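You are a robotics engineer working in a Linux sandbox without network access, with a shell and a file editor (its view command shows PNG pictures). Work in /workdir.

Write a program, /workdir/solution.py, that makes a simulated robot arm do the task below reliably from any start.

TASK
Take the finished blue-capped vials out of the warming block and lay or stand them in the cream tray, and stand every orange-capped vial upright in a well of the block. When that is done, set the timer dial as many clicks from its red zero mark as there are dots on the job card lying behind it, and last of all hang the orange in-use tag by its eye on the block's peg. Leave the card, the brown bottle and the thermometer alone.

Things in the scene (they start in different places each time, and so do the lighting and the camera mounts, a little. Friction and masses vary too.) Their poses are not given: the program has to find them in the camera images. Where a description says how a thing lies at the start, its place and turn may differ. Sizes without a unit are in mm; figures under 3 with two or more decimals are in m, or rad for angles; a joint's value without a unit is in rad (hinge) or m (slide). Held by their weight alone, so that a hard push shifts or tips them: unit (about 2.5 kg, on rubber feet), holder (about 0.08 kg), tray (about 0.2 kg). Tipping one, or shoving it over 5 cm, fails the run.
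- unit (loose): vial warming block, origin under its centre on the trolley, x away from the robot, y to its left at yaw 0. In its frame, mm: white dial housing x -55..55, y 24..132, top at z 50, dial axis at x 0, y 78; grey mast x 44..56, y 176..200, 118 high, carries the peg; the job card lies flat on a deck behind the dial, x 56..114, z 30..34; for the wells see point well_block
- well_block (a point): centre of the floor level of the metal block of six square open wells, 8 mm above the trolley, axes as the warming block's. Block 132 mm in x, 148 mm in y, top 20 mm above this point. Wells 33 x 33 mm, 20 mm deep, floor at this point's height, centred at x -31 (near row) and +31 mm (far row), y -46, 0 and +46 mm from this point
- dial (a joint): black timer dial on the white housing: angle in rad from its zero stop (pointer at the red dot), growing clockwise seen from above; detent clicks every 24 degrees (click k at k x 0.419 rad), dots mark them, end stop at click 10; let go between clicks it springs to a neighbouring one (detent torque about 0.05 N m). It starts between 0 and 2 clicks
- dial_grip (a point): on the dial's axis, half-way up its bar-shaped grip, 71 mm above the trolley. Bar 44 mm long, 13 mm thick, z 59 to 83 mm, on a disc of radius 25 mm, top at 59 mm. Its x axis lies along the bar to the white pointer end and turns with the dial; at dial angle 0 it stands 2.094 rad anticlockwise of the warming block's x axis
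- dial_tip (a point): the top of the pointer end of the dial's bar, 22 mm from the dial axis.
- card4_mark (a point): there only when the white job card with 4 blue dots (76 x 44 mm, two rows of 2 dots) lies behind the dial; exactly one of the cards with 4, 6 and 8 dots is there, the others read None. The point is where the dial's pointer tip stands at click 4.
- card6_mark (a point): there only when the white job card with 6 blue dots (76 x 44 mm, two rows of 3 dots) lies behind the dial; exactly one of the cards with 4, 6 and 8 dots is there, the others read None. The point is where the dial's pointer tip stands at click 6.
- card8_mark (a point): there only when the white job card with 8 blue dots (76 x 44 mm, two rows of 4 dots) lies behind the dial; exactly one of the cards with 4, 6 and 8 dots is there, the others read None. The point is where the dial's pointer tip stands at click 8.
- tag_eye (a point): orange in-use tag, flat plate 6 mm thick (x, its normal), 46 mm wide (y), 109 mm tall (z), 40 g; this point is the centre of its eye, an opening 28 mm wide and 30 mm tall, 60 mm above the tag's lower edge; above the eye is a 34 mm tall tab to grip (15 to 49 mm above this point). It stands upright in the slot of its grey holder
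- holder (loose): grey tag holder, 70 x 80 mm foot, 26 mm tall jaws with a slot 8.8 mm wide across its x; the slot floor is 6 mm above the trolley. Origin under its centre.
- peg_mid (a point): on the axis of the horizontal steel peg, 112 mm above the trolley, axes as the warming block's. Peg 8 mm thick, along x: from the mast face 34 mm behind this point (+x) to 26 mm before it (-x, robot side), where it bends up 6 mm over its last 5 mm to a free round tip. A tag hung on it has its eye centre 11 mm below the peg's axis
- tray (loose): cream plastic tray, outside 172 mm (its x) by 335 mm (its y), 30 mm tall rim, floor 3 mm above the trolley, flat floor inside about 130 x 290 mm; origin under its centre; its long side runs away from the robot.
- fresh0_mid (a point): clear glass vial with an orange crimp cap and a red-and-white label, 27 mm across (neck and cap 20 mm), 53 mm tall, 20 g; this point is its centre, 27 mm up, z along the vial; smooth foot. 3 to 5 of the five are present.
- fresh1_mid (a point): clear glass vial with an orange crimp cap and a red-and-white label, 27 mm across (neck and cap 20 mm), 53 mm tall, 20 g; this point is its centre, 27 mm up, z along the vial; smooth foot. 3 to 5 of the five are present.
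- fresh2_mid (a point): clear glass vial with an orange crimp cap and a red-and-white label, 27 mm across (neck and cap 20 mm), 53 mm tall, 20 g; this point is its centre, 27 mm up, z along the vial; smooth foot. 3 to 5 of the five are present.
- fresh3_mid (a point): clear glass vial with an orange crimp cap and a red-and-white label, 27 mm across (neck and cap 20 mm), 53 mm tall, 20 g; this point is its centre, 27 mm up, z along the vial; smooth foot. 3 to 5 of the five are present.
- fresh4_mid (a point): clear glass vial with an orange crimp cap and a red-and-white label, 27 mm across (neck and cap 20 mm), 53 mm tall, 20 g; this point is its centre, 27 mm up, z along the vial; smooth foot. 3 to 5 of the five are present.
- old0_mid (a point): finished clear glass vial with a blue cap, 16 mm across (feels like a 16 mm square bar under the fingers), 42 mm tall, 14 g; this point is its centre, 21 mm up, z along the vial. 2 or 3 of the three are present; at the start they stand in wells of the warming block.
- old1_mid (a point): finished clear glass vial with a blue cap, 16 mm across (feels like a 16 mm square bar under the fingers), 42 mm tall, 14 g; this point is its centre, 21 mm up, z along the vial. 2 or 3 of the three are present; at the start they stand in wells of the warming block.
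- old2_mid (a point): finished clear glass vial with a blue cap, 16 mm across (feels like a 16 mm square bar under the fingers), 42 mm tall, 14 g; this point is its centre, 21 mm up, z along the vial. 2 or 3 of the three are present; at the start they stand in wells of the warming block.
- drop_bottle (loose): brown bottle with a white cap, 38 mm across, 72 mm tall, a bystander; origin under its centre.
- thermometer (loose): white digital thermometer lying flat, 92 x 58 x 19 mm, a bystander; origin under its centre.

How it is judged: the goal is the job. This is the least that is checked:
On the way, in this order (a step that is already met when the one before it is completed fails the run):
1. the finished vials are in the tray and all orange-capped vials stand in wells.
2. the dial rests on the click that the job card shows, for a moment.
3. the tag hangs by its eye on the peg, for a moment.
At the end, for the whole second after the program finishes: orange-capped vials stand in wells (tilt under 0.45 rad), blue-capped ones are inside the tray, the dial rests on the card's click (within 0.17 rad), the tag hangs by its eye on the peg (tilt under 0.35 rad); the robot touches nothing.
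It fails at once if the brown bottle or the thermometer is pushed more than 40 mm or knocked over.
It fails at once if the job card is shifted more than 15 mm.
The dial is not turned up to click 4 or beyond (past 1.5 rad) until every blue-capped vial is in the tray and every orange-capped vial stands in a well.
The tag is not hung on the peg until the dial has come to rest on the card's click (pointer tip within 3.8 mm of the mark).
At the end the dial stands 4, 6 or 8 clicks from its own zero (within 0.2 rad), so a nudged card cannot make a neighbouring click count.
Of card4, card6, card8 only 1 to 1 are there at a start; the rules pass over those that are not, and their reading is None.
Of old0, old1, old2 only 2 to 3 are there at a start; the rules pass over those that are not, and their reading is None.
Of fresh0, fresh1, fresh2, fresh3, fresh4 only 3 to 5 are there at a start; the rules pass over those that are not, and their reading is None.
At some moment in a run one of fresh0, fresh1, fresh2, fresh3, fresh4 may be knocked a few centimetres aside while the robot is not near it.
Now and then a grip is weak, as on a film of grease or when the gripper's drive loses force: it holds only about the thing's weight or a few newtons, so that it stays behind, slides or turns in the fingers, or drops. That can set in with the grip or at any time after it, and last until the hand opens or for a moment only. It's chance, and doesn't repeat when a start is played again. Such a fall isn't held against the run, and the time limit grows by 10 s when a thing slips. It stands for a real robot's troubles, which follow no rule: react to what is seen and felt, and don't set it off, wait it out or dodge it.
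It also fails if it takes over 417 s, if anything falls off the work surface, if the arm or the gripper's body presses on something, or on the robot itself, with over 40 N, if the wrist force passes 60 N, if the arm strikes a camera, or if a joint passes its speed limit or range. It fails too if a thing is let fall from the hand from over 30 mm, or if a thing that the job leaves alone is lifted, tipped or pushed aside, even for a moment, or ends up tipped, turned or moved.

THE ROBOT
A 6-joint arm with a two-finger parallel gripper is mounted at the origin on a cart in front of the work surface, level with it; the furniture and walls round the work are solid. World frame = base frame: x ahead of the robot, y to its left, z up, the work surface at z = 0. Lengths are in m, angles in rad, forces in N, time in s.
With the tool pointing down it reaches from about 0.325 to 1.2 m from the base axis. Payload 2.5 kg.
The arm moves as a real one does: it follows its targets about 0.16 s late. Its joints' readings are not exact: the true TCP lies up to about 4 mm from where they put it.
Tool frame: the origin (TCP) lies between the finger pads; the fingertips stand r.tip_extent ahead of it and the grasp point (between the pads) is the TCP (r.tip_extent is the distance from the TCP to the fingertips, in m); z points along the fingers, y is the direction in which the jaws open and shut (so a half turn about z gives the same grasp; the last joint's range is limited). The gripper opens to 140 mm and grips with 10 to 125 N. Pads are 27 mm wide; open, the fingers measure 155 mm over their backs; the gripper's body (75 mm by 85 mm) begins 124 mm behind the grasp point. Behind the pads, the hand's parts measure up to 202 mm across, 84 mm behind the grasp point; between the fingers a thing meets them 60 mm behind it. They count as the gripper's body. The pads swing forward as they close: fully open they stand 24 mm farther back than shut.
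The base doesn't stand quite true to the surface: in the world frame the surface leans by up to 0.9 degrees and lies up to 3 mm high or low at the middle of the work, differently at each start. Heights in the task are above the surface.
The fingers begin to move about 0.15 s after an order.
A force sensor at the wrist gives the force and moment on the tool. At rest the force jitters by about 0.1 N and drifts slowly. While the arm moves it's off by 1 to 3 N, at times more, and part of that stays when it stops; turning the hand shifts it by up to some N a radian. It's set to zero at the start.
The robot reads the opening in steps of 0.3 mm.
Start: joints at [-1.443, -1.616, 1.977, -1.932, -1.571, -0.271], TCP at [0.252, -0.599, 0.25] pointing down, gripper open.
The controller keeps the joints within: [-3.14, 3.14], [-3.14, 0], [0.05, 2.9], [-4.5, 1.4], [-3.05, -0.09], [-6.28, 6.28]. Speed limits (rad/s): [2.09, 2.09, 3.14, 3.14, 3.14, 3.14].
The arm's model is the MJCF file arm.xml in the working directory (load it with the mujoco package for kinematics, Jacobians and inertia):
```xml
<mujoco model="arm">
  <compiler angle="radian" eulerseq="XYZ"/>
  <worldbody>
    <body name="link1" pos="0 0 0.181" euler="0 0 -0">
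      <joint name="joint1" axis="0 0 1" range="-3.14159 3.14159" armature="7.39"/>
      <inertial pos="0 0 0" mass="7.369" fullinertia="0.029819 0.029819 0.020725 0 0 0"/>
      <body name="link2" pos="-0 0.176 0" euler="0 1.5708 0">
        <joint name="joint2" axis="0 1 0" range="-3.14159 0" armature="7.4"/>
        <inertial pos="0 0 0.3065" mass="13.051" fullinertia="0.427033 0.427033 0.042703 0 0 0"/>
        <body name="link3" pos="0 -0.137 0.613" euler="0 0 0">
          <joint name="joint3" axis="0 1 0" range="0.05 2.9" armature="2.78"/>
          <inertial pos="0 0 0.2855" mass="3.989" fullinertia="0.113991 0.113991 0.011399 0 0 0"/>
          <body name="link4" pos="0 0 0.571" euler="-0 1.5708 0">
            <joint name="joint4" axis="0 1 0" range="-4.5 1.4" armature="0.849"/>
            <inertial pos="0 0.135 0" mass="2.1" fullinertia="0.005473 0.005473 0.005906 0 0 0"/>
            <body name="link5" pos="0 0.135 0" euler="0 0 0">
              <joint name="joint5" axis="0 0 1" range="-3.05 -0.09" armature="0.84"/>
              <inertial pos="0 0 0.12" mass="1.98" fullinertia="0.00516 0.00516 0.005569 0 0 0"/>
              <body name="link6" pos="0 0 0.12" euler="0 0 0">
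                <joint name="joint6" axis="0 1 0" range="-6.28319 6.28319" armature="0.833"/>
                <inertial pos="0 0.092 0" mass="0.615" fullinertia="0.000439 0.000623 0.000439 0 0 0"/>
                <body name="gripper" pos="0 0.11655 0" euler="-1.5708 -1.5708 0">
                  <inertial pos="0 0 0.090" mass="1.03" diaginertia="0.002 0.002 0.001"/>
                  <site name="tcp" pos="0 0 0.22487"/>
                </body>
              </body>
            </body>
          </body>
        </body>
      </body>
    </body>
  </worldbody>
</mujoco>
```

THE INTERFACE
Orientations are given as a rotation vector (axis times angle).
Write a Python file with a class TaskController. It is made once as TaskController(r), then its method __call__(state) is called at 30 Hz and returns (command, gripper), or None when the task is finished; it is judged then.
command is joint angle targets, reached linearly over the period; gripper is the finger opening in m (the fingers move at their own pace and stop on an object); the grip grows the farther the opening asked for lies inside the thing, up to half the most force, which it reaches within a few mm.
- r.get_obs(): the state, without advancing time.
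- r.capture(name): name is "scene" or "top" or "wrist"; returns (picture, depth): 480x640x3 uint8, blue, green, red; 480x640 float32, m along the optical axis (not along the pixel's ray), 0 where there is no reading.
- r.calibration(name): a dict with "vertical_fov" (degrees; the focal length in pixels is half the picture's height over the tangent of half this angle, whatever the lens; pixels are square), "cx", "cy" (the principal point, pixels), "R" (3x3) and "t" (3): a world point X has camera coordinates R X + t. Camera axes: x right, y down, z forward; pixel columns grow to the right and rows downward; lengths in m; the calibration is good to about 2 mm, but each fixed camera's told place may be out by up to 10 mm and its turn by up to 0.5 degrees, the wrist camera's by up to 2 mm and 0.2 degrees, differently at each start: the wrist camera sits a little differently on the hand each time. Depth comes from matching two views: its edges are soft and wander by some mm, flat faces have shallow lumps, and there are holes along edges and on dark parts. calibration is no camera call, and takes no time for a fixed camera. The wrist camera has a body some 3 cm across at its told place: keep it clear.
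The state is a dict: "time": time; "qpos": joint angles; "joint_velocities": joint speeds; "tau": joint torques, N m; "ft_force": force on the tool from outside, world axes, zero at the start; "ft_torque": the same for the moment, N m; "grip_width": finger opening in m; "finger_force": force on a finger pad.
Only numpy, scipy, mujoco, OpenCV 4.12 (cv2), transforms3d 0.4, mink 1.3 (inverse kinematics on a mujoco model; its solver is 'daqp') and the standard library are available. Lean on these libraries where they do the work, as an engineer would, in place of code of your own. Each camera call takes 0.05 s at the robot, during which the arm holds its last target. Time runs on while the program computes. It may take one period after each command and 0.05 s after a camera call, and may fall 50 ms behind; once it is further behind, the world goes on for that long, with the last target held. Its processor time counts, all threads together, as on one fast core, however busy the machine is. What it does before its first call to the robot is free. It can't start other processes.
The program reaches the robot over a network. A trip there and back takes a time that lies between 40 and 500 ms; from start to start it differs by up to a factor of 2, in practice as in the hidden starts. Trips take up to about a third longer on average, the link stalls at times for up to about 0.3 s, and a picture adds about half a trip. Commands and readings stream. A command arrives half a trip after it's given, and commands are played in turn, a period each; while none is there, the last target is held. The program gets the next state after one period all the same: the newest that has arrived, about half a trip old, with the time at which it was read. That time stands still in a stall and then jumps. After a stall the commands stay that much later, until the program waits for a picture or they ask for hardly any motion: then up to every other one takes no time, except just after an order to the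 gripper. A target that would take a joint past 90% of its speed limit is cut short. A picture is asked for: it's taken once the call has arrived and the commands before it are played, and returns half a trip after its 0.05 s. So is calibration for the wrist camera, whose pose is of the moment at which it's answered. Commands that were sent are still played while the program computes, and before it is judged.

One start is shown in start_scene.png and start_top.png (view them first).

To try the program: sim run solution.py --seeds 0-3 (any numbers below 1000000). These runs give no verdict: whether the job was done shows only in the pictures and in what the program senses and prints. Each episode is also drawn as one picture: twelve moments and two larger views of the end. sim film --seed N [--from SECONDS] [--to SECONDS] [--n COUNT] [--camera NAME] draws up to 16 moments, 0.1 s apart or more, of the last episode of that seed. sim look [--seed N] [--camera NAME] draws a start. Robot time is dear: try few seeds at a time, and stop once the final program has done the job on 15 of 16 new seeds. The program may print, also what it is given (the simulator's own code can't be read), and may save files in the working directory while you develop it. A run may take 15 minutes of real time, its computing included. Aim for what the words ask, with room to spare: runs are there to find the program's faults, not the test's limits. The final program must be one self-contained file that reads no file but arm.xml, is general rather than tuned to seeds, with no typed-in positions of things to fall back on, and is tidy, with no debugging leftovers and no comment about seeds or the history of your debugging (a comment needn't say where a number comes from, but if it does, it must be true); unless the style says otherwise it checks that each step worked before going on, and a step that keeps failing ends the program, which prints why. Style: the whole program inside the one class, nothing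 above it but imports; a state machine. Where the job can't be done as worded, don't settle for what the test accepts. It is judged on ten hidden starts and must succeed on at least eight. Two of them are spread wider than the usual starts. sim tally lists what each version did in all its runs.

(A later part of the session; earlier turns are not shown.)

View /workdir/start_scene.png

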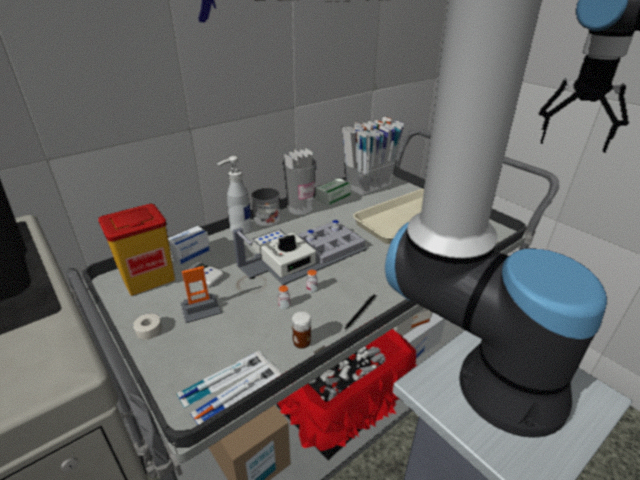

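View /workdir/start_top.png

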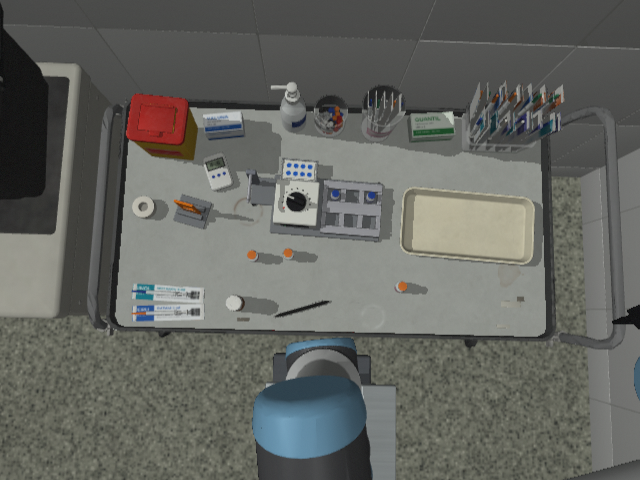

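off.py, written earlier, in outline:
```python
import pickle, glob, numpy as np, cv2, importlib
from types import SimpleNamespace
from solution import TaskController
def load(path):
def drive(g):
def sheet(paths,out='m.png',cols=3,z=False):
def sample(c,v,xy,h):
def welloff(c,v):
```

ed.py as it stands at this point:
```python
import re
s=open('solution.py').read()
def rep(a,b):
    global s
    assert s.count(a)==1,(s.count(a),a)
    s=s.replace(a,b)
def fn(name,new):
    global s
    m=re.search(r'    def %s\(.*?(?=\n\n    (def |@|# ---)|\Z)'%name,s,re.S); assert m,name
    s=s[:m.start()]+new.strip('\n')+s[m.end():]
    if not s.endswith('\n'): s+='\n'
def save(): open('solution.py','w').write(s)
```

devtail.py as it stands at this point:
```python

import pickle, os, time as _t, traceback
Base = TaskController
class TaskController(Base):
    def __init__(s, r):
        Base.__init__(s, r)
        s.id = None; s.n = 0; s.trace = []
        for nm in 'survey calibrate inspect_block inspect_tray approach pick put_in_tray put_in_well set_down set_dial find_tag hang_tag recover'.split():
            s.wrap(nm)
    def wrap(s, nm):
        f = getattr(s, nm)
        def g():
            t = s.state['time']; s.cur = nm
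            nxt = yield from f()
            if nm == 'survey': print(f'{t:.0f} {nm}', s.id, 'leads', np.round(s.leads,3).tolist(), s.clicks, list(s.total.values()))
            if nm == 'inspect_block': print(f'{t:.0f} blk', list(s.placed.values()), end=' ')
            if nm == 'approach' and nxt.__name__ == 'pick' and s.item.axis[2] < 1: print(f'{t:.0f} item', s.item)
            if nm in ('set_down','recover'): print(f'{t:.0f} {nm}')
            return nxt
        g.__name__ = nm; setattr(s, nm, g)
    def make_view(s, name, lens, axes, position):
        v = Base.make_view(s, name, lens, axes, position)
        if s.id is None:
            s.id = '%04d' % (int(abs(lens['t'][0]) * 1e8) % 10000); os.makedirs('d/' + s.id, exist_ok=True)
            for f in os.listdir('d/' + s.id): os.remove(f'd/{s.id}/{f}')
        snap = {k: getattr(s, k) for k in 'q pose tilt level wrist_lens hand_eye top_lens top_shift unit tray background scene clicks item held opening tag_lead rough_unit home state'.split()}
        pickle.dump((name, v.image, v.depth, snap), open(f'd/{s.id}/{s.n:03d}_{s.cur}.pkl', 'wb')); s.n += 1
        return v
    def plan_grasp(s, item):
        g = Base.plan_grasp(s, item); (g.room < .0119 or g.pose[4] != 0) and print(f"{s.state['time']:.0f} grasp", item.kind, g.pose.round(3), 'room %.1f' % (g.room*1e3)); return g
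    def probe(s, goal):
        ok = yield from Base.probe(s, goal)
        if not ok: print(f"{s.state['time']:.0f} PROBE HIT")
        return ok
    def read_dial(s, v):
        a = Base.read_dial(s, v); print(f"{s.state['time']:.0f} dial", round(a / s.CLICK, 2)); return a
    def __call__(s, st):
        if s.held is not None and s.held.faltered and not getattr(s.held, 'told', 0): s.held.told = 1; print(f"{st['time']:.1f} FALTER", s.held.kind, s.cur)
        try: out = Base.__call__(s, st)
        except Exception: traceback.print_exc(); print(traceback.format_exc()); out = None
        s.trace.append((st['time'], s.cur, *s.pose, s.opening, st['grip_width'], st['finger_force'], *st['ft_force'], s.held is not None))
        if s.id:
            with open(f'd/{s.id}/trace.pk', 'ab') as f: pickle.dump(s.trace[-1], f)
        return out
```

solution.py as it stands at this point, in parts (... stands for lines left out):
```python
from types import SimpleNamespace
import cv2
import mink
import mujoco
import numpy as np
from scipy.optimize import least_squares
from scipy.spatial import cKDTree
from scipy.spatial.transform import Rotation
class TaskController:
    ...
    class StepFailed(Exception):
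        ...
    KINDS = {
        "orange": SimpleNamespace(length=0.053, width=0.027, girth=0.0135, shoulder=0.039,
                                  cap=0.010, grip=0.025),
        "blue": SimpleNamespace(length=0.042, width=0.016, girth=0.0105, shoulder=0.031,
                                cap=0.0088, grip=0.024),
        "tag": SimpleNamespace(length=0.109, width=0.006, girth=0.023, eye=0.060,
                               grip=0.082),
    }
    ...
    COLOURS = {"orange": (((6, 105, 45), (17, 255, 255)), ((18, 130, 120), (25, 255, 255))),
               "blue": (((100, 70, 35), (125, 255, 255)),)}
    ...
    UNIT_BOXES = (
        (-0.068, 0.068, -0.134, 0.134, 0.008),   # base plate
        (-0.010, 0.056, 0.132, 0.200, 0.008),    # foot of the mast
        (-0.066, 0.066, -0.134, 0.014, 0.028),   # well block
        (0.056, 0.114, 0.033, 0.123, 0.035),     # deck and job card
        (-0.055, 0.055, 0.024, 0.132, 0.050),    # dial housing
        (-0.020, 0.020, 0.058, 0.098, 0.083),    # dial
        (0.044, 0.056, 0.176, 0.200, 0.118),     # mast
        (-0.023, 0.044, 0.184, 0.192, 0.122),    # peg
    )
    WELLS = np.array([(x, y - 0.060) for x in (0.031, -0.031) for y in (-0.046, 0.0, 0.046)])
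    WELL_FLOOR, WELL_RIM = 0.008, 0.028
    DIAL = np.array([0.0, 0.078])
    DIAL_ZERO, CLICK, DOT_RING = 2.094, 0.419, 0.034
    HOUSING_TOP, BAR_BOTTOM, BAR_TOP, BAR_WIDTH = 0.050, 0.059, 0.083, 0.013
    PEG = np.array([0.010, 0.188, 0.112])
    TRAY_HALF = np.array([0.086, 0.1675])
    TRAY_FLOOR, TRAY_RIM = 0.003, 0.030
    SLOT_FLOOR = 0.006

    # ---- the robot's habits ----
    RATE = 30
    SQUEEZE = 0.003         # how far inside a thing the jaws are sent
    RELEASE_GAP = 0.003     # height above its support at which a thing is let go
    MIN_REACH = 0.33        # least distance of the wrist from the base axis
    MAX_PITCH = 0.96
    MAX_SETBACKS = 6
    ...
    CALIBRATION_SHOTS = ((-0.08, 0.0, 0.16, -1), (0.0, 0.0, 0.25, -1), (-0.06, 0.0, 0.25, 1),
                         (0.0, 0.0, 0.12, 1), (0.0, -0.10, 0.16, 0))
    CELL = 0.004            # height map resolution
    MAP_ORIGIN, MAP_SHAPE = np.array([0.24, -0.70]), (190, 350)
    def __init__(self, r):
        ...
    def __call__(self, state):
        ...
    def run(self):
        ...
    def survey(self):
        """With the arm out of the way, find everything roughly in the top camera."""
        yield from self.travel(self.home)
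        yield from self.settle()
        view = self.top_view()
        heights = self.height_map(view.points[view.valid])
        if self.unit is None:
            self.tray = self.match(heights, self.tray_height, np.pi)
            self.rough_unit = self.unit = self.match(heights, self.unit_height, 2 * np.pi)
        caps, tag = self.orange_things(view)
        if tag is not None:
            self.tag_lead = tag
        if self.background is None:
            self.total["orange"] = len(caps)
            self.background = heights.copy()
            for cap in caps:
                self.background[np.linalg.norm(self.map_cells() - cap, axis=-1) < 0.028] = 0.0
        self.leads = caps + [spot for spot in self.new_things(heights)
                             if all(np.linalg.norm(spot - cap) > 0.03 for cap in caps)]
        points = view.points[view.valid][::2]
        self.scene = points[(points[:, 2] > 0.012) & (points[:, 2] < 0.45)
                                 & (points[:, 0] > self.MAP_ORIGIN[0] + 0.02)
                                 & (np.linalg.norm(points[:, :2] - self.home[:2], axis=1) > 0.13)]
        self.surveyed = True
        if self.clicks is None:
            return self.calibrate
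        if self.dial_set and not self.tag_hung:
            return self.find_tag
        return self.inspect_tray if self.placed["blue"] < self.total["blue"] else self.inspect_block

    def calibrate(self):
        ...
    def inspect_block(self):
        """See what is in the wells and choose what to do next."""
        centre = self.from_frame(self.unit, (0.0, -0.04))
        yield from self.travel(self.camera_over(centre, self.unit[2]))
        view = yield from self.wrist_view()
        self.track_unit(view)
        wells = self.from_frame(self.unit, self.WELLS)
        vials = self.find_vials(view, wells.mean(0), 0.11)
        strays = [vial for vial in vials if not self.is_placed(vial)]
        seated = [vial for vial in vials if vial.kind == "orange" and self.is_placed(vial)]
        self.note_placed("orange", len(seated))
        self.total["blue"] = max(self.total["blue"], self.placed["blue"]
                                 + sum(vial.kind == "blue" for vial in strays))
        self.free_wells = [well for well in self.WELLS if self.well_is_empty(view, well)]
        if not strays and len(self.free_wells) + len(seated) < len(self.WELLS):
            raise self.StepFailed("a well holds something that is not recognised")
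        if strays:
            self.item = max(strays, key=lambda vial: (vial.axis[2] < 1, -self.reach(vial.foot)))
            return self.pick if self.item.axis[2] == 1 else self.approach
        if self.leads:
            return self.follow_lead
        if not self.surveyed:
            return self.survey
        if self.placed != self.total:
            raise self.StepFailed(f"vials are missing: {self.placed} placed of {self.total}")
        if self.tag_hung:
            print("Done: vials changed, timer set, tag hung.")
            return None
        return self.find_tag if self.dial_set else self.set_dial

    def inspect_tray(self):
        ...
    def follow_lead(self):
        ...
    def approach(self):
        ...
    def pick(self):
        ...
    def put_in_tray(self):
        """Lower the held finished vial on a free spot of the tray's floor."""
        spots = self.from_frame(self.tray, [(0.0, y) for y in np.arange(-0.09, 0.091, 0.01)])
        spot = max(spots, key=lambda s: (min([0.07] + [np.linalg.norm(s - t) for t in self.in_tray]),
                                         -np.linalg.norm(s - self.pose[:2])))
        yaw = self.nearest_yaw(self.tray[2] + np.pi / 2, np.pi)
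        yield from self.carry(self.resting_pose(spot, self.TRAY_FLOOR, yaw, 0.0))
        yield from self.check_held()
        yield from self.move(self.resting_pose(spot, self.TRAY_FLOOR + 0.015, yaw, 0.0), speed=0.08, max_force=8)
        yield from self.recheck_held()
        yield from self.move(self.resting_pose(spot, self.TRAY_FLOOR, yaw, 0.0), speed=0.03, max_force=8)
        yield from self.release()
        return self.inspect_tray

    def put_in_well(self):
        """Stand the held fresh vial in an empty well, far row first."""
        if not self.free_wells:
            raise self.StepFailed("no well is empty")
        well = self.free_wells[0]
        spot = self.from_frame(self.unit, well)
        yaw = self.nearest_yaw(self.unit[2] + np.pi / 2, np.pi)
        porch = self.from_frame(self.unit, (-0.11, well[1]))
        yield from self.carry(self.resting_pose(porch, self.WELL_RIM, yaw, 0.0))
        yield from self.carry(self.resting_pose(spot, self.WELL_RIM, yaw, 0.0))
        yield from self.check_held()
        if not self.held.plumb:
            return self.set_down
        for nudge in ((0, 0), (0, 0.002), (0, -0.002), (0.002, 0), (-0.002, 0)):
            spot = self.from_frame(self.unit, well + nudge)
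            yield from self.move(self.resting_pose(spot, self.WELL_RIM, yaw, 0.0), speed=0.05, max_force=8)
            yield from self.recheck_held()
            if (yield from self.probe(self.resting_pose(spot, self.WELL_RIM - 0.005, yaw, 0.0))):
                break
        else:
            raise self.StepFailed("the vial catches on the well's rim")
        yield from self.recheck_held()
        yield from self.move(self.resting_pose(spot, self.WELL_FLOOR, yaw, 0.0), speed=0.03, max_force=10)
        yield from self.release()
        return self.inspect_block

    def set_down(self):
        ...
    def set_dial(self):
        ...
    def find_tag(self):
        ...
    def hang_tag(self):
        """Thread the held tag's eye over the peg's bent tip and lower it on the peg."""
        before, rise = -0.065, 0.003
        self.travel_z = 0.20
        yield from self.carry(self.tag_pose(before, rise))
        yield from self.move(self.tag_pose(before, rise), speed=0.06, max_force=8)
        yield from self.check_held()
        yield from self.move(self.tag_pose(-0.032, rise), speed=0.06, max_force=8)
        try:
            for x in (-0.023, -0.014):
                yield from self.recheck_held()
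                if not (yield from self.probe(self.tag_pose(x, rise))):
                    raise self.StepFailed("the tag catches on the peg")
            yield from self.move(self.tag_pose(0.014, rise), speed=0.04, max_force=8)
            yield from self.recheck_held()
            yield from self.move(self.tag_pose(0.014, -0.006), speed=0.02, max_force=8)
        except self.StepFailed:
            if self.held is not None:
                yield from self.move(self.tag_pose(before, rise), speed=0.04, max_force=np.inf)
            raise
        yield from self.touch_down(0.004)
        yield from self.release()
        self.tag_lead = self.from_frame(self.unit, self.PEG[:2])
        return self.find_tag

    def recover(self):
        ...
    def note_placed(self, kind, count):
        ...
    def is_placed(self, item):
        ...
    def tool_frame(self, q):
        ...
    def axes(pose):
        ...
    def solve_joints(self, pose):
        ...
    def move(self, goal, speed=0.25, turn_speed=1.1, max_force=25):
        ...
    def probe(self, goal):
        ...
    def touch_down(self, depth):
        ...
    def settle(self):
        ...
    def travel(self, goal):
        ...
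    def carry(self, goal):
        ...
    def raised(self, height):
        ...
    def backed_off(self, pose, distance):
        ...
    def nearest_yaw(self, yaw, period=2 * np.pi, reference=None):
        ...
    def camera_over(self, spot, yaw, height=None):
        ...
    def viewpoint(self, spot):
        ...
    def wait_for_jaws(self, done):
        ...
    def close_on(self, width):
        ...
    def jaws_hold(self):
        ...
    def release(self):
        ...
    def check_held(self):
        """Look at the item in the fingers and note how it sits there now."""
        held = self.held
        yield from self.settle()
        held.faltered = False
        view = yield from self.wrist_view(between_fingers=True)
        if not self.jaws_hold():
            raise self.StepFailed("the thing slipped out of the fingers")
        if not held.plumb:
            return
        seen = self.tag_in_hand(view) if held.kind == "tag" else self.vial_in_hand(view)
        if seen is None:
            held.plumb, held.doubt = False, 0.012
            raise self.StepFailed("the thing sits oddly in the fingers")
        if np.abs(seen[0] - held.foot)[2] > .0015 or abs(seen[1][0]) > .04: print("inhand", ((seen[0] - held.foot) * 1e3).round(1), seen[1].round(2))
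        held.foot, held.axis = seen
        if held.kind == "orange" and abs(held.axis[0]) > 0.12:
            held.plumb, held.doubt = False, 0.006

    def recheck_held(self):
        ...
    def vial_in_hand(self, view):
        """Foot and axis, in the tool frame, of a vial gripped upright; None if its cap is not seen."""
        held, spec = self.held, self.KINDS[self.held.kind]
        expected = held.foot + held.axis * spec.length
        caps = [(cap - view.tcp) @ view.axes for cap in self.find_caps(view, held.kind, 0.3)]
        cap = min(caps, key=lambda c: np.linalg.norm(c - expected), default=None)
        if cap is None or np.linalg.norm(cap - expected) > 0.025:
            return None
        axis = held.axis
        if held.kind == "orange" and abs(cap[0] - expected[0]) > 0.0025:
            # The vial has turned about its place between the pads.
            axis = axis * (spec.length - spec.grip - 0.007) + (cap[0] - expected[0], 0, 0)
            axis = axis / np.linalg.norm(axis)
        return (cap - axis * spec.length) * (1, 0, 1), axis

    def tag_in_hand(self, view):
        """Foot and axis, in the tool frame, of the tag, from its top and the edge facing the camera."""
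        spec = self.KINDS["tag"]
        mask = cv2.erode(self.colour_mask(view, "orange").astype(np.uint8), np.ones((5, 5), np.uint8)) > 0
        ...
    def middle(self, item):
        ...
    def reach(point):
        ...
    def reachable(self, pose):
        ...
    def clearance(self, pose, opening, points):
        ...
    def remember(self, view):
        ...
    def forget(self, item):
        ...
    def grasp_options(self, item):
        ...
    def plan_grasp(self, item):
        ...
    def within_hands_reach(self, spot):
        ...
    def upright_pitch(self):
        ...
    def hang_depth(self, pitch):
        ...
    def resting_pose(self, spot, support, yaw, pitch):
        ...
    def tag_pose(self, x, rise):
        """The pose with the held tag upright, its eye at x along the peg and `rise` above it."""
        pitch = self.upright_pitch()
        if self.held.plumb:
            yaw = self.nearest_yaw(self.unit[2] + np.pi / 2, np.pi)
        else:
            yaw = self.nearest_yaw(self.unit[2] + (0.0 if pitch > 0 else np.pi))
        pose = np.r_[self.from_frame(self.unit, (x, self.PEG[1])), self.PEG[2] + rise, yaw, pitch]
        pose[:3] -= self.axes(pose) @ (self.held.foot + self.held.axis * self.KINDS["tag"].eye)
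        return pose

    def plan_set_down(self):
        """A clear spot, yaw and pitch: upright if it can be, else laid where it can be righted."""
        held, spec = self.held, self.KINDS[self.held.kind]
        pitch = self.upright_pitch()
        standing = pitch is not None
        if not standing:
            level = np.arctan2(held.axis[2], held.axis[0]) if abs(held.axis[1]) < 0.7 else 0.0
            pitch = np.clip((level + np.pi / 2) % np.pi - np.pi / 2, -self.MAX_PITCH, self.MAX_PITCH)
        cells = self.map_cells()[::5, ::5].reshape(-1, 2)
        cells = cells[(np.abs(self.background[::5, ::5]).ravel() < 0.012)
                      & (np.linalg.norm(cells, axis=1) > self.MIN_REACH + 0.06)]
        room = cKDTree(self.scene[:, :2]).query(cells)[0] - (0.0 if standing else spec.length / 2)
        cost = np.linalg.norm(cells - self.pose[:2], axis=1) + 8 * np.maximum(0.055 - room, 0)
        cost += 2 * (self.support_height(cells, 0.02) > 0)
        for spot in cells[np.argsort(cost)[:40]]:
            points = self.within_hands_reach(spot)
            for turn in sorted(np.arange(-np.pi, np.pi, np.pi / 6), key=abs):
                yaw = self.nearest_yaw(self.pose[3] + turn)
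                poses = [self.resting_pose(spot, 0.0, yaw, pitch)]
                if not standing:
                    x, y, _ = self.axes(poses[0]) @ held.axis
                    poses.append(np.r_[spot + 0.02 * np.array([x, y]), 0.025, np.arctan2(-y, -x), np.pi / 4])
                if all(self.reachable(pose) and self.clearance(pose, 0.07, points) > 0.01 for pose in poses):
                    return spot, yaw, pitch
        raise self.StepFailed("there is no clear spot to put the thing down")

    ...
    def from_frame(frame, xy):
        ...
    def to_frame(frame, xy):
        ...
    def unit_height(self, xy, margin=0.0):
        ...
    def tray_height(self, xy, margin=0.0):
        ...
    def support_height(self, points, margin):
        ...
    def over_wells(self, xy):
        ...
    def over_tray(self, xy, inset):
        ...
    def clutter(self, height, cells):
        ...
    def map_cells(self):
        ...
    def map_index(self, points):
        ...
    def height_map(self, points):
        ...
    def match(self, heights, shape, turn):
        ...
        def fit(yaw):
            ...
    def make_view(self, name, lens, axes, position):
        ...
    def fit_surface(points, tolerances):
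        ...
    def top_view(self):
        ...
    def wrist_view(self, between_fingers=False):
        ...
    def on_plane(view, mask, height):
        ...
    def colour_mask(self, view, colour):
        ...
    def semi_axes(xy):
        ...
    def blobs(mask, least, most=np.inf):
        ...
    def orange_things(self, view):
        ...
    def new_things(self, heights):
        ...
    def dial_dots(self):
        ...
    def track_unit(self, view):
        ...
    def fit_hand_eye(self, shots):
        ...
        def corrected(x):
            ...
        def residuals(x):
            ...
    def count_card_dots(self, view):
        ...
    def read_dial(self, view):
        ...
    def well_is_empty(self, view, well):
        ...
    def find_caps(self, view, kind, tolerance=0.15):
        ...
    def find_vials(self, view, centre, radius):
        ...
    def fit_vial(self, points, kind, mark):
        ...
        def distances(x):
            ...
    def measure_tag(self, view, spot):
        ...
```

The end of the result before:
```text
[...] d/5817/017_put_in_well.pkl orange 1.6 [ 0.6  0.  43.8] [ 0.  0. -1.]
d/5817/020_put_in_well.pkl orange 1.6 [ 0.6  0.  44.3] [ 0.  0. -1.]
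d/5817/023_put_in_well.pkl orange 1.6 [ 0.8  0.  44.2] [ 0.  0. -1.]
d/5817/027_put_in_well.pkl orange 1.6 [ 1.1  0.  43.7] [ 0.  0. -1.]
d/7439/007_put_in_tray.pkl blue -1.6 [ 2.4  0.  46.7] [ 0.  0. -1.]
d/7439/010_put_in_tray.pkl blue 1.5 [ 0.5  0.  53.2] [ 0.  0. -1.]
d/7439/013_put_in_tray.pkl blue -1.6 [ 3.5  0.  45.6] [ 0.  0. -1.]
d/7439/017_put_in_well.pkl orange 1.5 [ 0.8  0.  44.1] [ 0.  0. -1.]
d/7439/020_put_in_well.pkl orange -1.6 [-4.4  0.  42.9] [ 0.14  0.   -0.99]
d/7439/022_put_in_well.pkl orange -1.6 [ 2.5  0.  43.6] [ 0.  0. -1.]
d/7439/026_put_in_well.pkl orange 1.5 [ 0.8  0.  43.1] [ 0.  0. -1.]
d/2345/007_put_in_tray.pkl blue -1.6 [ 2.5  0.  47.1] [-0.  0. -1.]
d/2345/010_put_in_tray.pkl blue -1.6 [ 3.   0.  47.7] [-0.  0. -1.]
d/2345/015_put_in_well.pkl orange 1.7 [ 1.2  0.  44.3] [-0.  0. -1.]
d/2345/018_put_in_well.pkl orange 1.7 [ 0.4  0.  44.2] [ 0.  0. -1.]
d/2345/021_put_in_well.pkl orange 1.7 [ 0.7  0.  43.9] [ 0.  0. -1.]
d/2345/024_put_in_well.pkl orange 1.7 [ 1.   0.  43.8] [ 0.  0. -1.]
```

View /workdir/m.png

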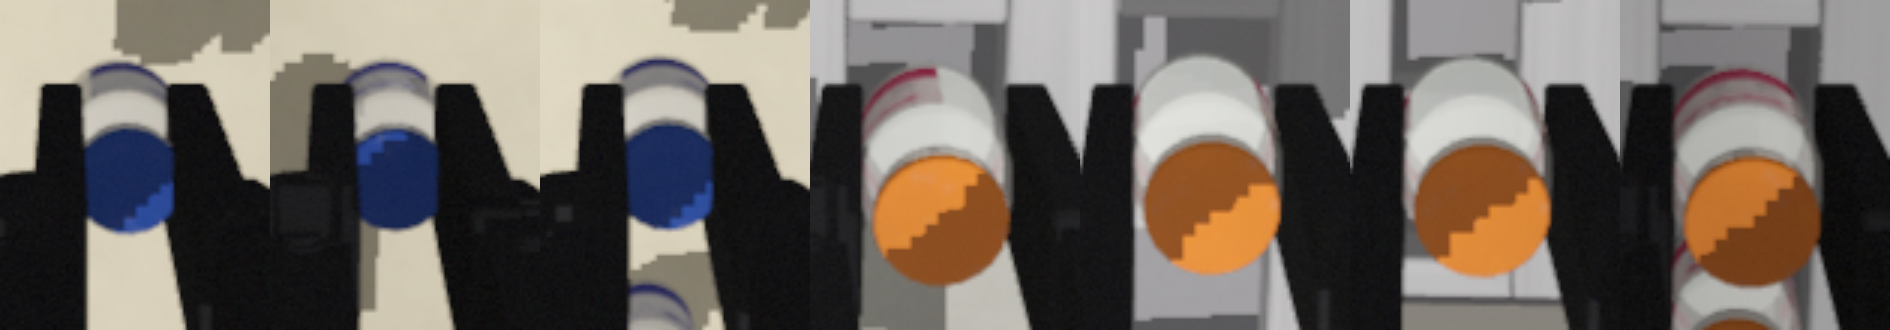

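```bash
cd /workdir; python - <<'E'
from off import *
np.set_printoptions(suppress=True)
for id in '4632 5817 7439 2345 8786 4826'.split():
  for f in sorted(glob.glob(f'd/{id}/*put_in_well.pkl')):
    c=load(f); v=drive(c.wrist_view(True)); cap=min([(x-v.tcp)@v.axes for x in c.find_caps(v,'orange',.3)],key=np.linalg.norm)
    T=((v.points[v.valid]-v.tcp)@v.axes-cap)*1e3
    m=(abs(T[:,1])<5)&(T[:,0]>-10)&(T[:,0]<35)&(T[:,2]>20)&(T[:,2]<46)
    q=T[m]; print(f,(cap*1e3).round(1),len(q),np.median(q,0).round(1),np.polyfit(q[:,2],q[:,0],1).round(2))
E
```

```text
d/4632/007_put_in_well.pkl [ 1.2  0.1 -9. ] 223 [12.8  0.2 30.5] [-0.01 13.05]
d/4632/024_put_in_well.pkl [ 0.5  0.1 -9.4] 255 [12.3  0.3 31.8] [0.32 3.64]
d/4632/027_put_in_well.pkl [ 0.7  0.1 -9.5] 231 [12.4  0.1 29.8] [-0.01 12.45]
d/5817/015_put_in_well.pkl [ 0.6  0.3 -9.2] 232 [11.7  0.3 31.8] [-0.01 11.78]
d/5817/016_put_in_well.pkl [ 0.6  0.3 -9.2] 241 [11.8  0.  31.9] [ 0.   11.65]
d/5817/017_put_in_well.pkl [ 0.6  0.3 -9.2] 239 [11.6  0.2 30.7] [-0.01 11.9 ]
d/5817/020_put_in_well.pkl [ 0.6  0.2 -8.7] 247 [12.1 -0.  31.1] [-0.   12.14]
d/5817/023_put_in_well.pkl [ 0.8  0.1 -8.8] 234 [11.9  0.1 31.2] [-0.01 12.1 ]
d/5817/027_put_in_well.pkl [ 1.1  0.3 -9.3] 251 [11.7  0.4 30.7] [ 0.02 11.23]
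d/7439/017_put_in_well.pkl [ 0.8  0.  -8.9] 276 [12.5 -0.  28.7] [ 0.04 11.06]
d/7439/020_put_in_well.pkl [ 3.   0.2 -9.6] 195 [13.  -0.  30.9] [0.25 6.6 ]
d/7439/022_put_in_well.pkl [ 2.5  0.2 -9.4] 205 [12.6 -0.3 29.7] [-0.03 13.37]
d/7439/026_put_in_well.pkl [ 0.8  0.1 -9.9] 251 [12.6  0.2 28.1] [ 0.02 11.72]
d/2345/015_put_in_well.pkl [ 1.2  0.5 -8.7] 216 [11.2 -0.  31.4] [-0.03 12.1 ]
d/2345/018_put_in_well.pkl [ 0.4  0.4 -8.8] 219 [12.  -0.3 31.3] [-0.02 12.61]
d/2345/021_put_in_well.pkl [ 0.7  0.6 -9.1] 211 [11.8 -0.6 30.4] [-0.03 12.52]
d/2345/024_put_in_well.pkl [ 1.   0.4 -9.2] 218 [11.3 -0.2 31.7] [-0.02 12.08]
d/4826/012_put_in_well.pkl [-0.7  0.1 -6.7] 259 [12.5 -0.  31. ] [0.14 8.49]
d/4826/016_put_in_well.pkl [-0.3  0.1 -8.9] 248 [11.8 -0.3 30. ] [ 0.03 10.91]
d/4826/021_put_in_well.pkl [-0.6  0.2 -9.1] 261 [12.2 -0.4 30.8] [ 0.04 10.87]
```

```bash
cd /workdir; python - <<'E'
import ed,re
from ed import rep,fn,save
rep('''        axis = held.axis
        if held.kind == "orange" and abs(cap[0] - expected[0]) > 0.0025:
            # The vial has turned about its place between the pads.
            axis = axis * (spec.length - spec.grip - 0.007) + (cap[0] - expected[0], 0, 0)
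            axis = axis / np.linalg.norm(axis)
''','''        axis = held.axis
        if held.kind == "orange":       # the flank that faces the camera shows whether it has turned
            points = (view.points[view.valid] - view.tcp) @ view.axes - cap
            flank = points[np.all(np.abs(points - (0.012, 0.0, 0.033)) < (0.022, 0.005, 0.013), axis=1)]
            if len(flank) < 40:
                return None
            x, _, z = np.median(flank, axis=0)
            lean = x - self.FLANK_SEEN
            axis = -np.array([lean if abs(lean) > 0.0013 else 0.0, 0.0, z])
            axis /= np.linalg.norm(axis)
''')
rep('''    SLOT_FLOOR = 0.006
''','''    FLANK_SEEN = 0.0122     # a held fresh vial's radius, as the depth picture shows it
''')
rep("abs(held.axis[0]) > 0.12","abs(held.axis[0]) > 0.07")
fn('probe','''
    def probe(self, goal, steps):
        """Feel past an edge in short steps from rest. If it is hit, go back and return False."""
        start, free_force = self.pose.copy(), self.state["ft_force"].copy()
        for pose in np.linspace(start, goal, steps + 1)[1:]:
            yield from self.move(pose, speed=0.02, max_force=np.inf)
            yield from self.settle()
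            if np.linalg.norm(self.state["ft_force"] - free_force) > 5:
                yield from self.move(start, max_force=np.inf)
                return False
        return True
''')
rep("self.WELL_RIM - 0.005, yaw, 0.0)))","self.WELL_RIM - 0.005, yaw, 0.0), 3))")
rep('''            for x in (-0.023, -0.014):
                yield from self.recheck_held()
                if not (yield from self.probe(self.tag_pose(x, rise))):
                    raise self.StepFailed("the tag catches on the peg")
''','''            yield from self.recheck_held()
            if not (yield from self.probe(self.tag_pose(-0.016, rise), 4)):
                raise self.StepFailed("the tag catches on the peg")
''')
rep('''        yaw = self.nearest_yaw(self.unit[2] + np.pi / 2, np.pi)
        porch''','''        yaw = self.nearest_yaw(self.unit[2] + np.pi / 2)
        porch''')
rep('''        self.leads = caps + [spot for spot in self.new_things(heights)
                             if all(np.linalg.norm(spot - cap) > 0.03 for cap in caps)]
''','''        self.leads = list(caps)
        if sum(self.placed.values()) + len(caps) < sum(self.total.values()):
            self.leads += [spot for spot in self.new_things(heights)
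                           if all(np.linalg.norm(spot - cap) > 0.03 for cap in caps)]
''')
rep("(vial.axis[2] < 1, -self.reach(vial.foot))",'(vial.axis[2] < 1, vial.kind == "blue", -self.reach(vial.foot))')
rep('''            return self.pick if self.item.axis[2] == 1 else self.approach''','''            return self.pick if self.item.kind == "blue" and self.item.axis[2] == 1 else self.approach''')
rep('''        cost += 2 * (self.support_height(cells, 0.02) > 0)
''','''        headroom = cKDTree(self.scene[self.scene[:, 2] > 0.065, :2]).query(cells)[0]
        cost += 4 * np.maximum(0.11 - headroom, 0) + 2 * (self.support_height(cells, 0.02) > 0)
''')
save()
s=open('devtail.py').read().replace("probe(s, goal)","probe(s, goal, n)"); open('devtail.py','w').write(s)
from off import *
c=load('d/5959/022_survey.pkl'); v=c.top_view(); h=c.height_map(v.points[v.valid])
c.over_tray=lambda xy,i: np.zeros(xy.shape[:-1],bool)
print(c.new_things(h)); rise=cv2.blur(h-cv2.dilate(c.background,np.ones((3,3),'u1')),(2,2))
print([(len(b[0]),c.map_cells()[b].mean(0).round(3),rise[b].max().round(3)) for b in c.blobs((rise>.007)&~c.clutter(.03,7),5)])
c=load('d/7439/020_put_in_well.pkl'); v=drive(c.wrist_view(True)); print(c.vial_in_hand(v), c.plan_set_down())
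E
cat solution.py devtail.py > dev.py; time sim run dev.py --seeds 104-109
```

```text
[array([ 0.40207143, -0.11592857]), array([ 0.42862295, -0.04455738]), array([0.42508108, 0.09897297]), array([0.46060759, 0.33331646]), array([ 0.51911864, -0.34779661]), array([ 0.51782456, -0.25712281])]
[(56, array([ 0.402, -0.116]), np.float32(0.049)), (122, array([ 0.429, -0.045]), np.float32(0.028)), (74, array([0.425, 0.099]), np.float32(0.05)), (79, array([0.461, 0.333]), np.float32(0.046)), (59, array([ 0.519, -0.348]), np.float32(0.034)), (57, array([ 0.518, -0.257]), np.float32(0.018))]
(array([0.00295578, 0.        , 0.04340204]), array([-0., -0., -1.])) (array([ 0.44, -0.04]), np.float64(-1.6368674481656997), np.float64(0.0))
seed 104: ran (193.48 s, 0.96 s of it while the program computed)
  peaks (forces smoothed over 0.04 s; joint_speed as a share of its limit): {'wrist_N': 11.87, 'joint_speed': 0.69}
  printed:
    0 survey 7869 leads [[0.465, -0.057], [0.458, 0.192], [0.458, 0.016], [0.436, 0.108], [0.422, 0.291]] None [5, 0]
    cal [  1.3  -0.8 -18.3   3.    0.6  -0.6   3.1   6.1  13.9  11.8] 0.34
    17 blk [0, 0] 32 blk [0, 1] 48 blk [0, 2] 56.4 FALTER orange pick
    inhand [ 0.4  0.  20.2] [-0. -0. -1.]
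    58 s, put_in_well: the thing slipped out of the fingers
    58 recover
    60 survey 7869 leads [[0.495, 0.089], [0.474, -0.06], [0.468, 0.189], [0.468, 0.013], [0.432, 0.288]] 4 [5, 2]
    64 blk [0, 2] 81 blk [1, 2] 98 blk [2, 2] 114 blk [3, 2] 131 blk [4, 2] 149 blk [5, 2] 152 survey 7869 leads [] 4 [5, 2]
    155 blk [5, 2] 161 dial 0.99
    170 dial 3.97
    tag 0.11473830044269562 (45.341705322265625, 6.557031631469727)
    tag 0.14968837201595306 (44.76057052612305, 5.721296310424805)
    Done: vials changed, timer set, tag hung.
    189 blk [5, 2] 
seed 105: ran (163.17 s, 1.06 s of it while the program computed)
  peaks (forces smoothed over 0.04 s; joint_speed as a share of its limit): {'wrist_N': 5.46, 'joint_speed': 0.69}
  printed:
    0 survey 8598 leads [[0.474, 0.299], [0.459, -0.005], [0.449, 0.107]] None [3, 0]
    cal [ -0.3  -1.4 -16.3   1.7  -0.5  -5.5   0.5   4.5   5.5  10.8] 0.32
    17 blk [0, 0] 33 blk [0, 1] 50 blk [0, 2] 68 blk [1, 2] 89 blk [2, 2] 110 blk [3, 2] 113 survey 8598 leads [] 8 [3, 2]
    116 blk [3, 2] 123 dial 2.01
    136 dial 8.0
    tag 0.11553228944540024 (45.80064010620117, 6.219906806945801)
    145.7 FALTER tag hang_tag
    inhand [-0.1  0.   4.6] [ 0.  0. -1.]
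    tag 0.15085723996162415 (5.686257362365723, 44.75283432006836)
    Done: vials changed, timer set, tag hung.
    158 blk [3, 2] 
seed 106: ran (183.32 s, 1.1 s of it while the program computed)
  peaks (forces smoothed over 0.04 s; joint_speed as a share of its limit): {'wrist_N': 12.66, 'joint_speed': 0.69}
  printed:
    0 survey 3432 leads [[0.488, -0.072], [0.469, -0.01], [0.428, 0.23], [0.404, -0.125]] None [4, 0]
    cal [ -1.9   0.6 -21.2   2.8   1.    2.1   0.8   9.   15.5  -5.7] 0.29
    19 blk [0, 0] 28 s, put_in_tray: the thing sits oddly in the fingers
    28 recover
    36 blk [0, 1] 47 s, put_in_tray: the thing sits oddly in the fingers
    47 recover
    55 blk [0, 2] 73 blk [1, 2] 92 blk [2, 2] 110 blk [3, 2] 133 blk [4, 2] 136 survey 3432 leads [] 4 [4, 2]
    140 blk [4, 2] 146 dial 0.99
    156 dial 3.96
    tag 0.11430379748344421 (6.316375732421875, 45.47010040283203)
    inhand [-2.8  0.   2.1] [ 0.02  0.   -1.  ]
    tag 0.14931097328662873 (5.742534160614014, 44.8820686340332)
    Done: vials changed, timer set, tag hung.
    179 blk [4, 2] 
seed 107: ran (169.35 s, 1.27 s of it while the program computed)
  peaks (forces smoothed over 0.04 s; joint_speed as a share of its limit): {'wrist_N': 5.6, 'joint_speed': 0.69}
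  printed:
    0 survey 7586 leads [[0.478, 0.12], [0.47, -0.025], [0.451, 0.421], [0.421, 0.03]] None [4, 0]
    cal [ -2.   -2.3 -18.3   2.5   0.3  -3.8   2.1   6.8   2.1   8.7] 0.29
    16 blk [0, 0] 30 blk [0, 1] 47 blk [0, 2] 63 blk [1, 2] 81 blk [2, 2] 100 blk [3, 2] 110.6 FALTER orange put_in_well
    122 blk [4, 2] 124 survey 7586 leads [] 4 [4, 2]
    128 blk [4, 2] 134 dial 2.04
    144 dial 3.95
    tag 0.11511737108230591 (45.40869903564453, 6.302387237548828)
    tag 0.15081822276115417 (45.90032958984375, 6.213474273681641)
    Done: vials changed, timer set, tag hung.
    165 blk [4, 2] 
seed 108: ran (234.46 s, 1.33 s of it while the program computed)
  peaks (forces smoothed over 0.04 s; joint_speed as a share of its limit): {'wrist_N': 5.63, 'joint_speed': 0.69}
  printed:
    0 survey 6108 leads [[0.506, -0.159], [0.482, 0.303], [0.444, 0.005], [0.407, 0.258], [0.383, -0.218]] None [5, 0]
    cal [ -0.3  -1.  -20.9   3.4   0.9  -2.8   1.9   5.5  13.6  -8.6] 0.35
    19 blk [0, 0] 25.3 FALTER blue pick
    26 s, pick: the thing slipped out of the fingers
    26 recover
    28 survey 6108 leads [[0.503, -0.148], [0.479, 0.313], [0.441, 0.015], [0.404, 0.269], [0.38, -0.208]] 8 [5, 2]
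    34 blk [0, 0] 50 blk [0, 1] 68 blk [0, 2] 86 blk [1, 2] 104 blk [2, 2] 123 blk [3, 2] 143 blk [4, 2] 164 blk [5, 2] 167 survey 6108 leads [] 8 [5, 2]
    171 blk [5, 2] 177 dial 0.04
    192 dial 7.98
    tag 0.11483005285263062 (6.104095458984375, 45.45509719848633)
    197.8 FALTER tag pick
    199 s, pick: the thing slipped out of the fingers
    199 recover
    200 survey 6108 leads [] 8 [5, 2]
    tag 0.11489967703819275 (6.069070339202881, 45.478057861328125)
    tag 0.15026809573173522 (44.91812515258789, 6.204745292663574)
    Done: vials changed, timer set, tag hung.
    230 blk [5, 2] 
seed 109: ran (175.32 s, 1.32 s of it while the program computed)
  peaks (forces smoothed over 0.04 s; joint_speed as a share of its limit): {'wrist_N': 5.1, 'joint_speed': 0.7}
  printed:
    0 survey 8426 leads [[0.46, 0.231], [0.446, -0.11], [0.397, -0.149]] None [3, 0]
    cal [  1.7  -1.8 -23.2   2.6  -0.8  -3.1   0.7   8.1  -6.8  -2.3] 0.31
    15 blk [0, 0] 20.6 FALTER blue pick
    22 s, pick: the thing slipped out of the fingers
    22 recover
    23 survey 8426 leads [[0.462, 0.25], [0.447, -0.091], [0.399, -0.13]] 8 [3, 3]
    29 blk [0, 0] 36.1 FALTER blue put_in_tray
    inhand [0.9 0.  2.7] [ 0.  0. -1.]
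    44 blk [0, 1] 60 blk [0, 2] 76 blk [0, 3] 92 blk [1, 3] 109 blk [2, 3] 127 blk [3, 3] 130 survey 8426 leads [] 8 [3, 3]
    133 blk [3, 3] 139 dial 2.04
    152 dial 8.0
    tag 0.1149641826748848 (6.196109771728516, 45.103153228759766)
    tag 0.1504107177257538 (6.363279819488525, 45.33095932006836)
    Done: vials changed, timer set, tag hung.
    171 blk [3, 3] 
seed 104 drawn, picture: /workdir/pics/film_42_104.png
seed 105 drawn, picture: /workdir/pics/film_42_105.png
seed 106 drawn, picture: /workdir/pics/film_42_106.png
seed 107 drawn, picture: /workdir/pics/film_42_107.png
seed 108 drawn, picture: /workdir/pics/film_42_108.png
seed 109 drawn, picture: /workdir/pics/film_42_109.png
6 run

real	8m38.283s
user	0m0.026s
sys	0m0.007s
```

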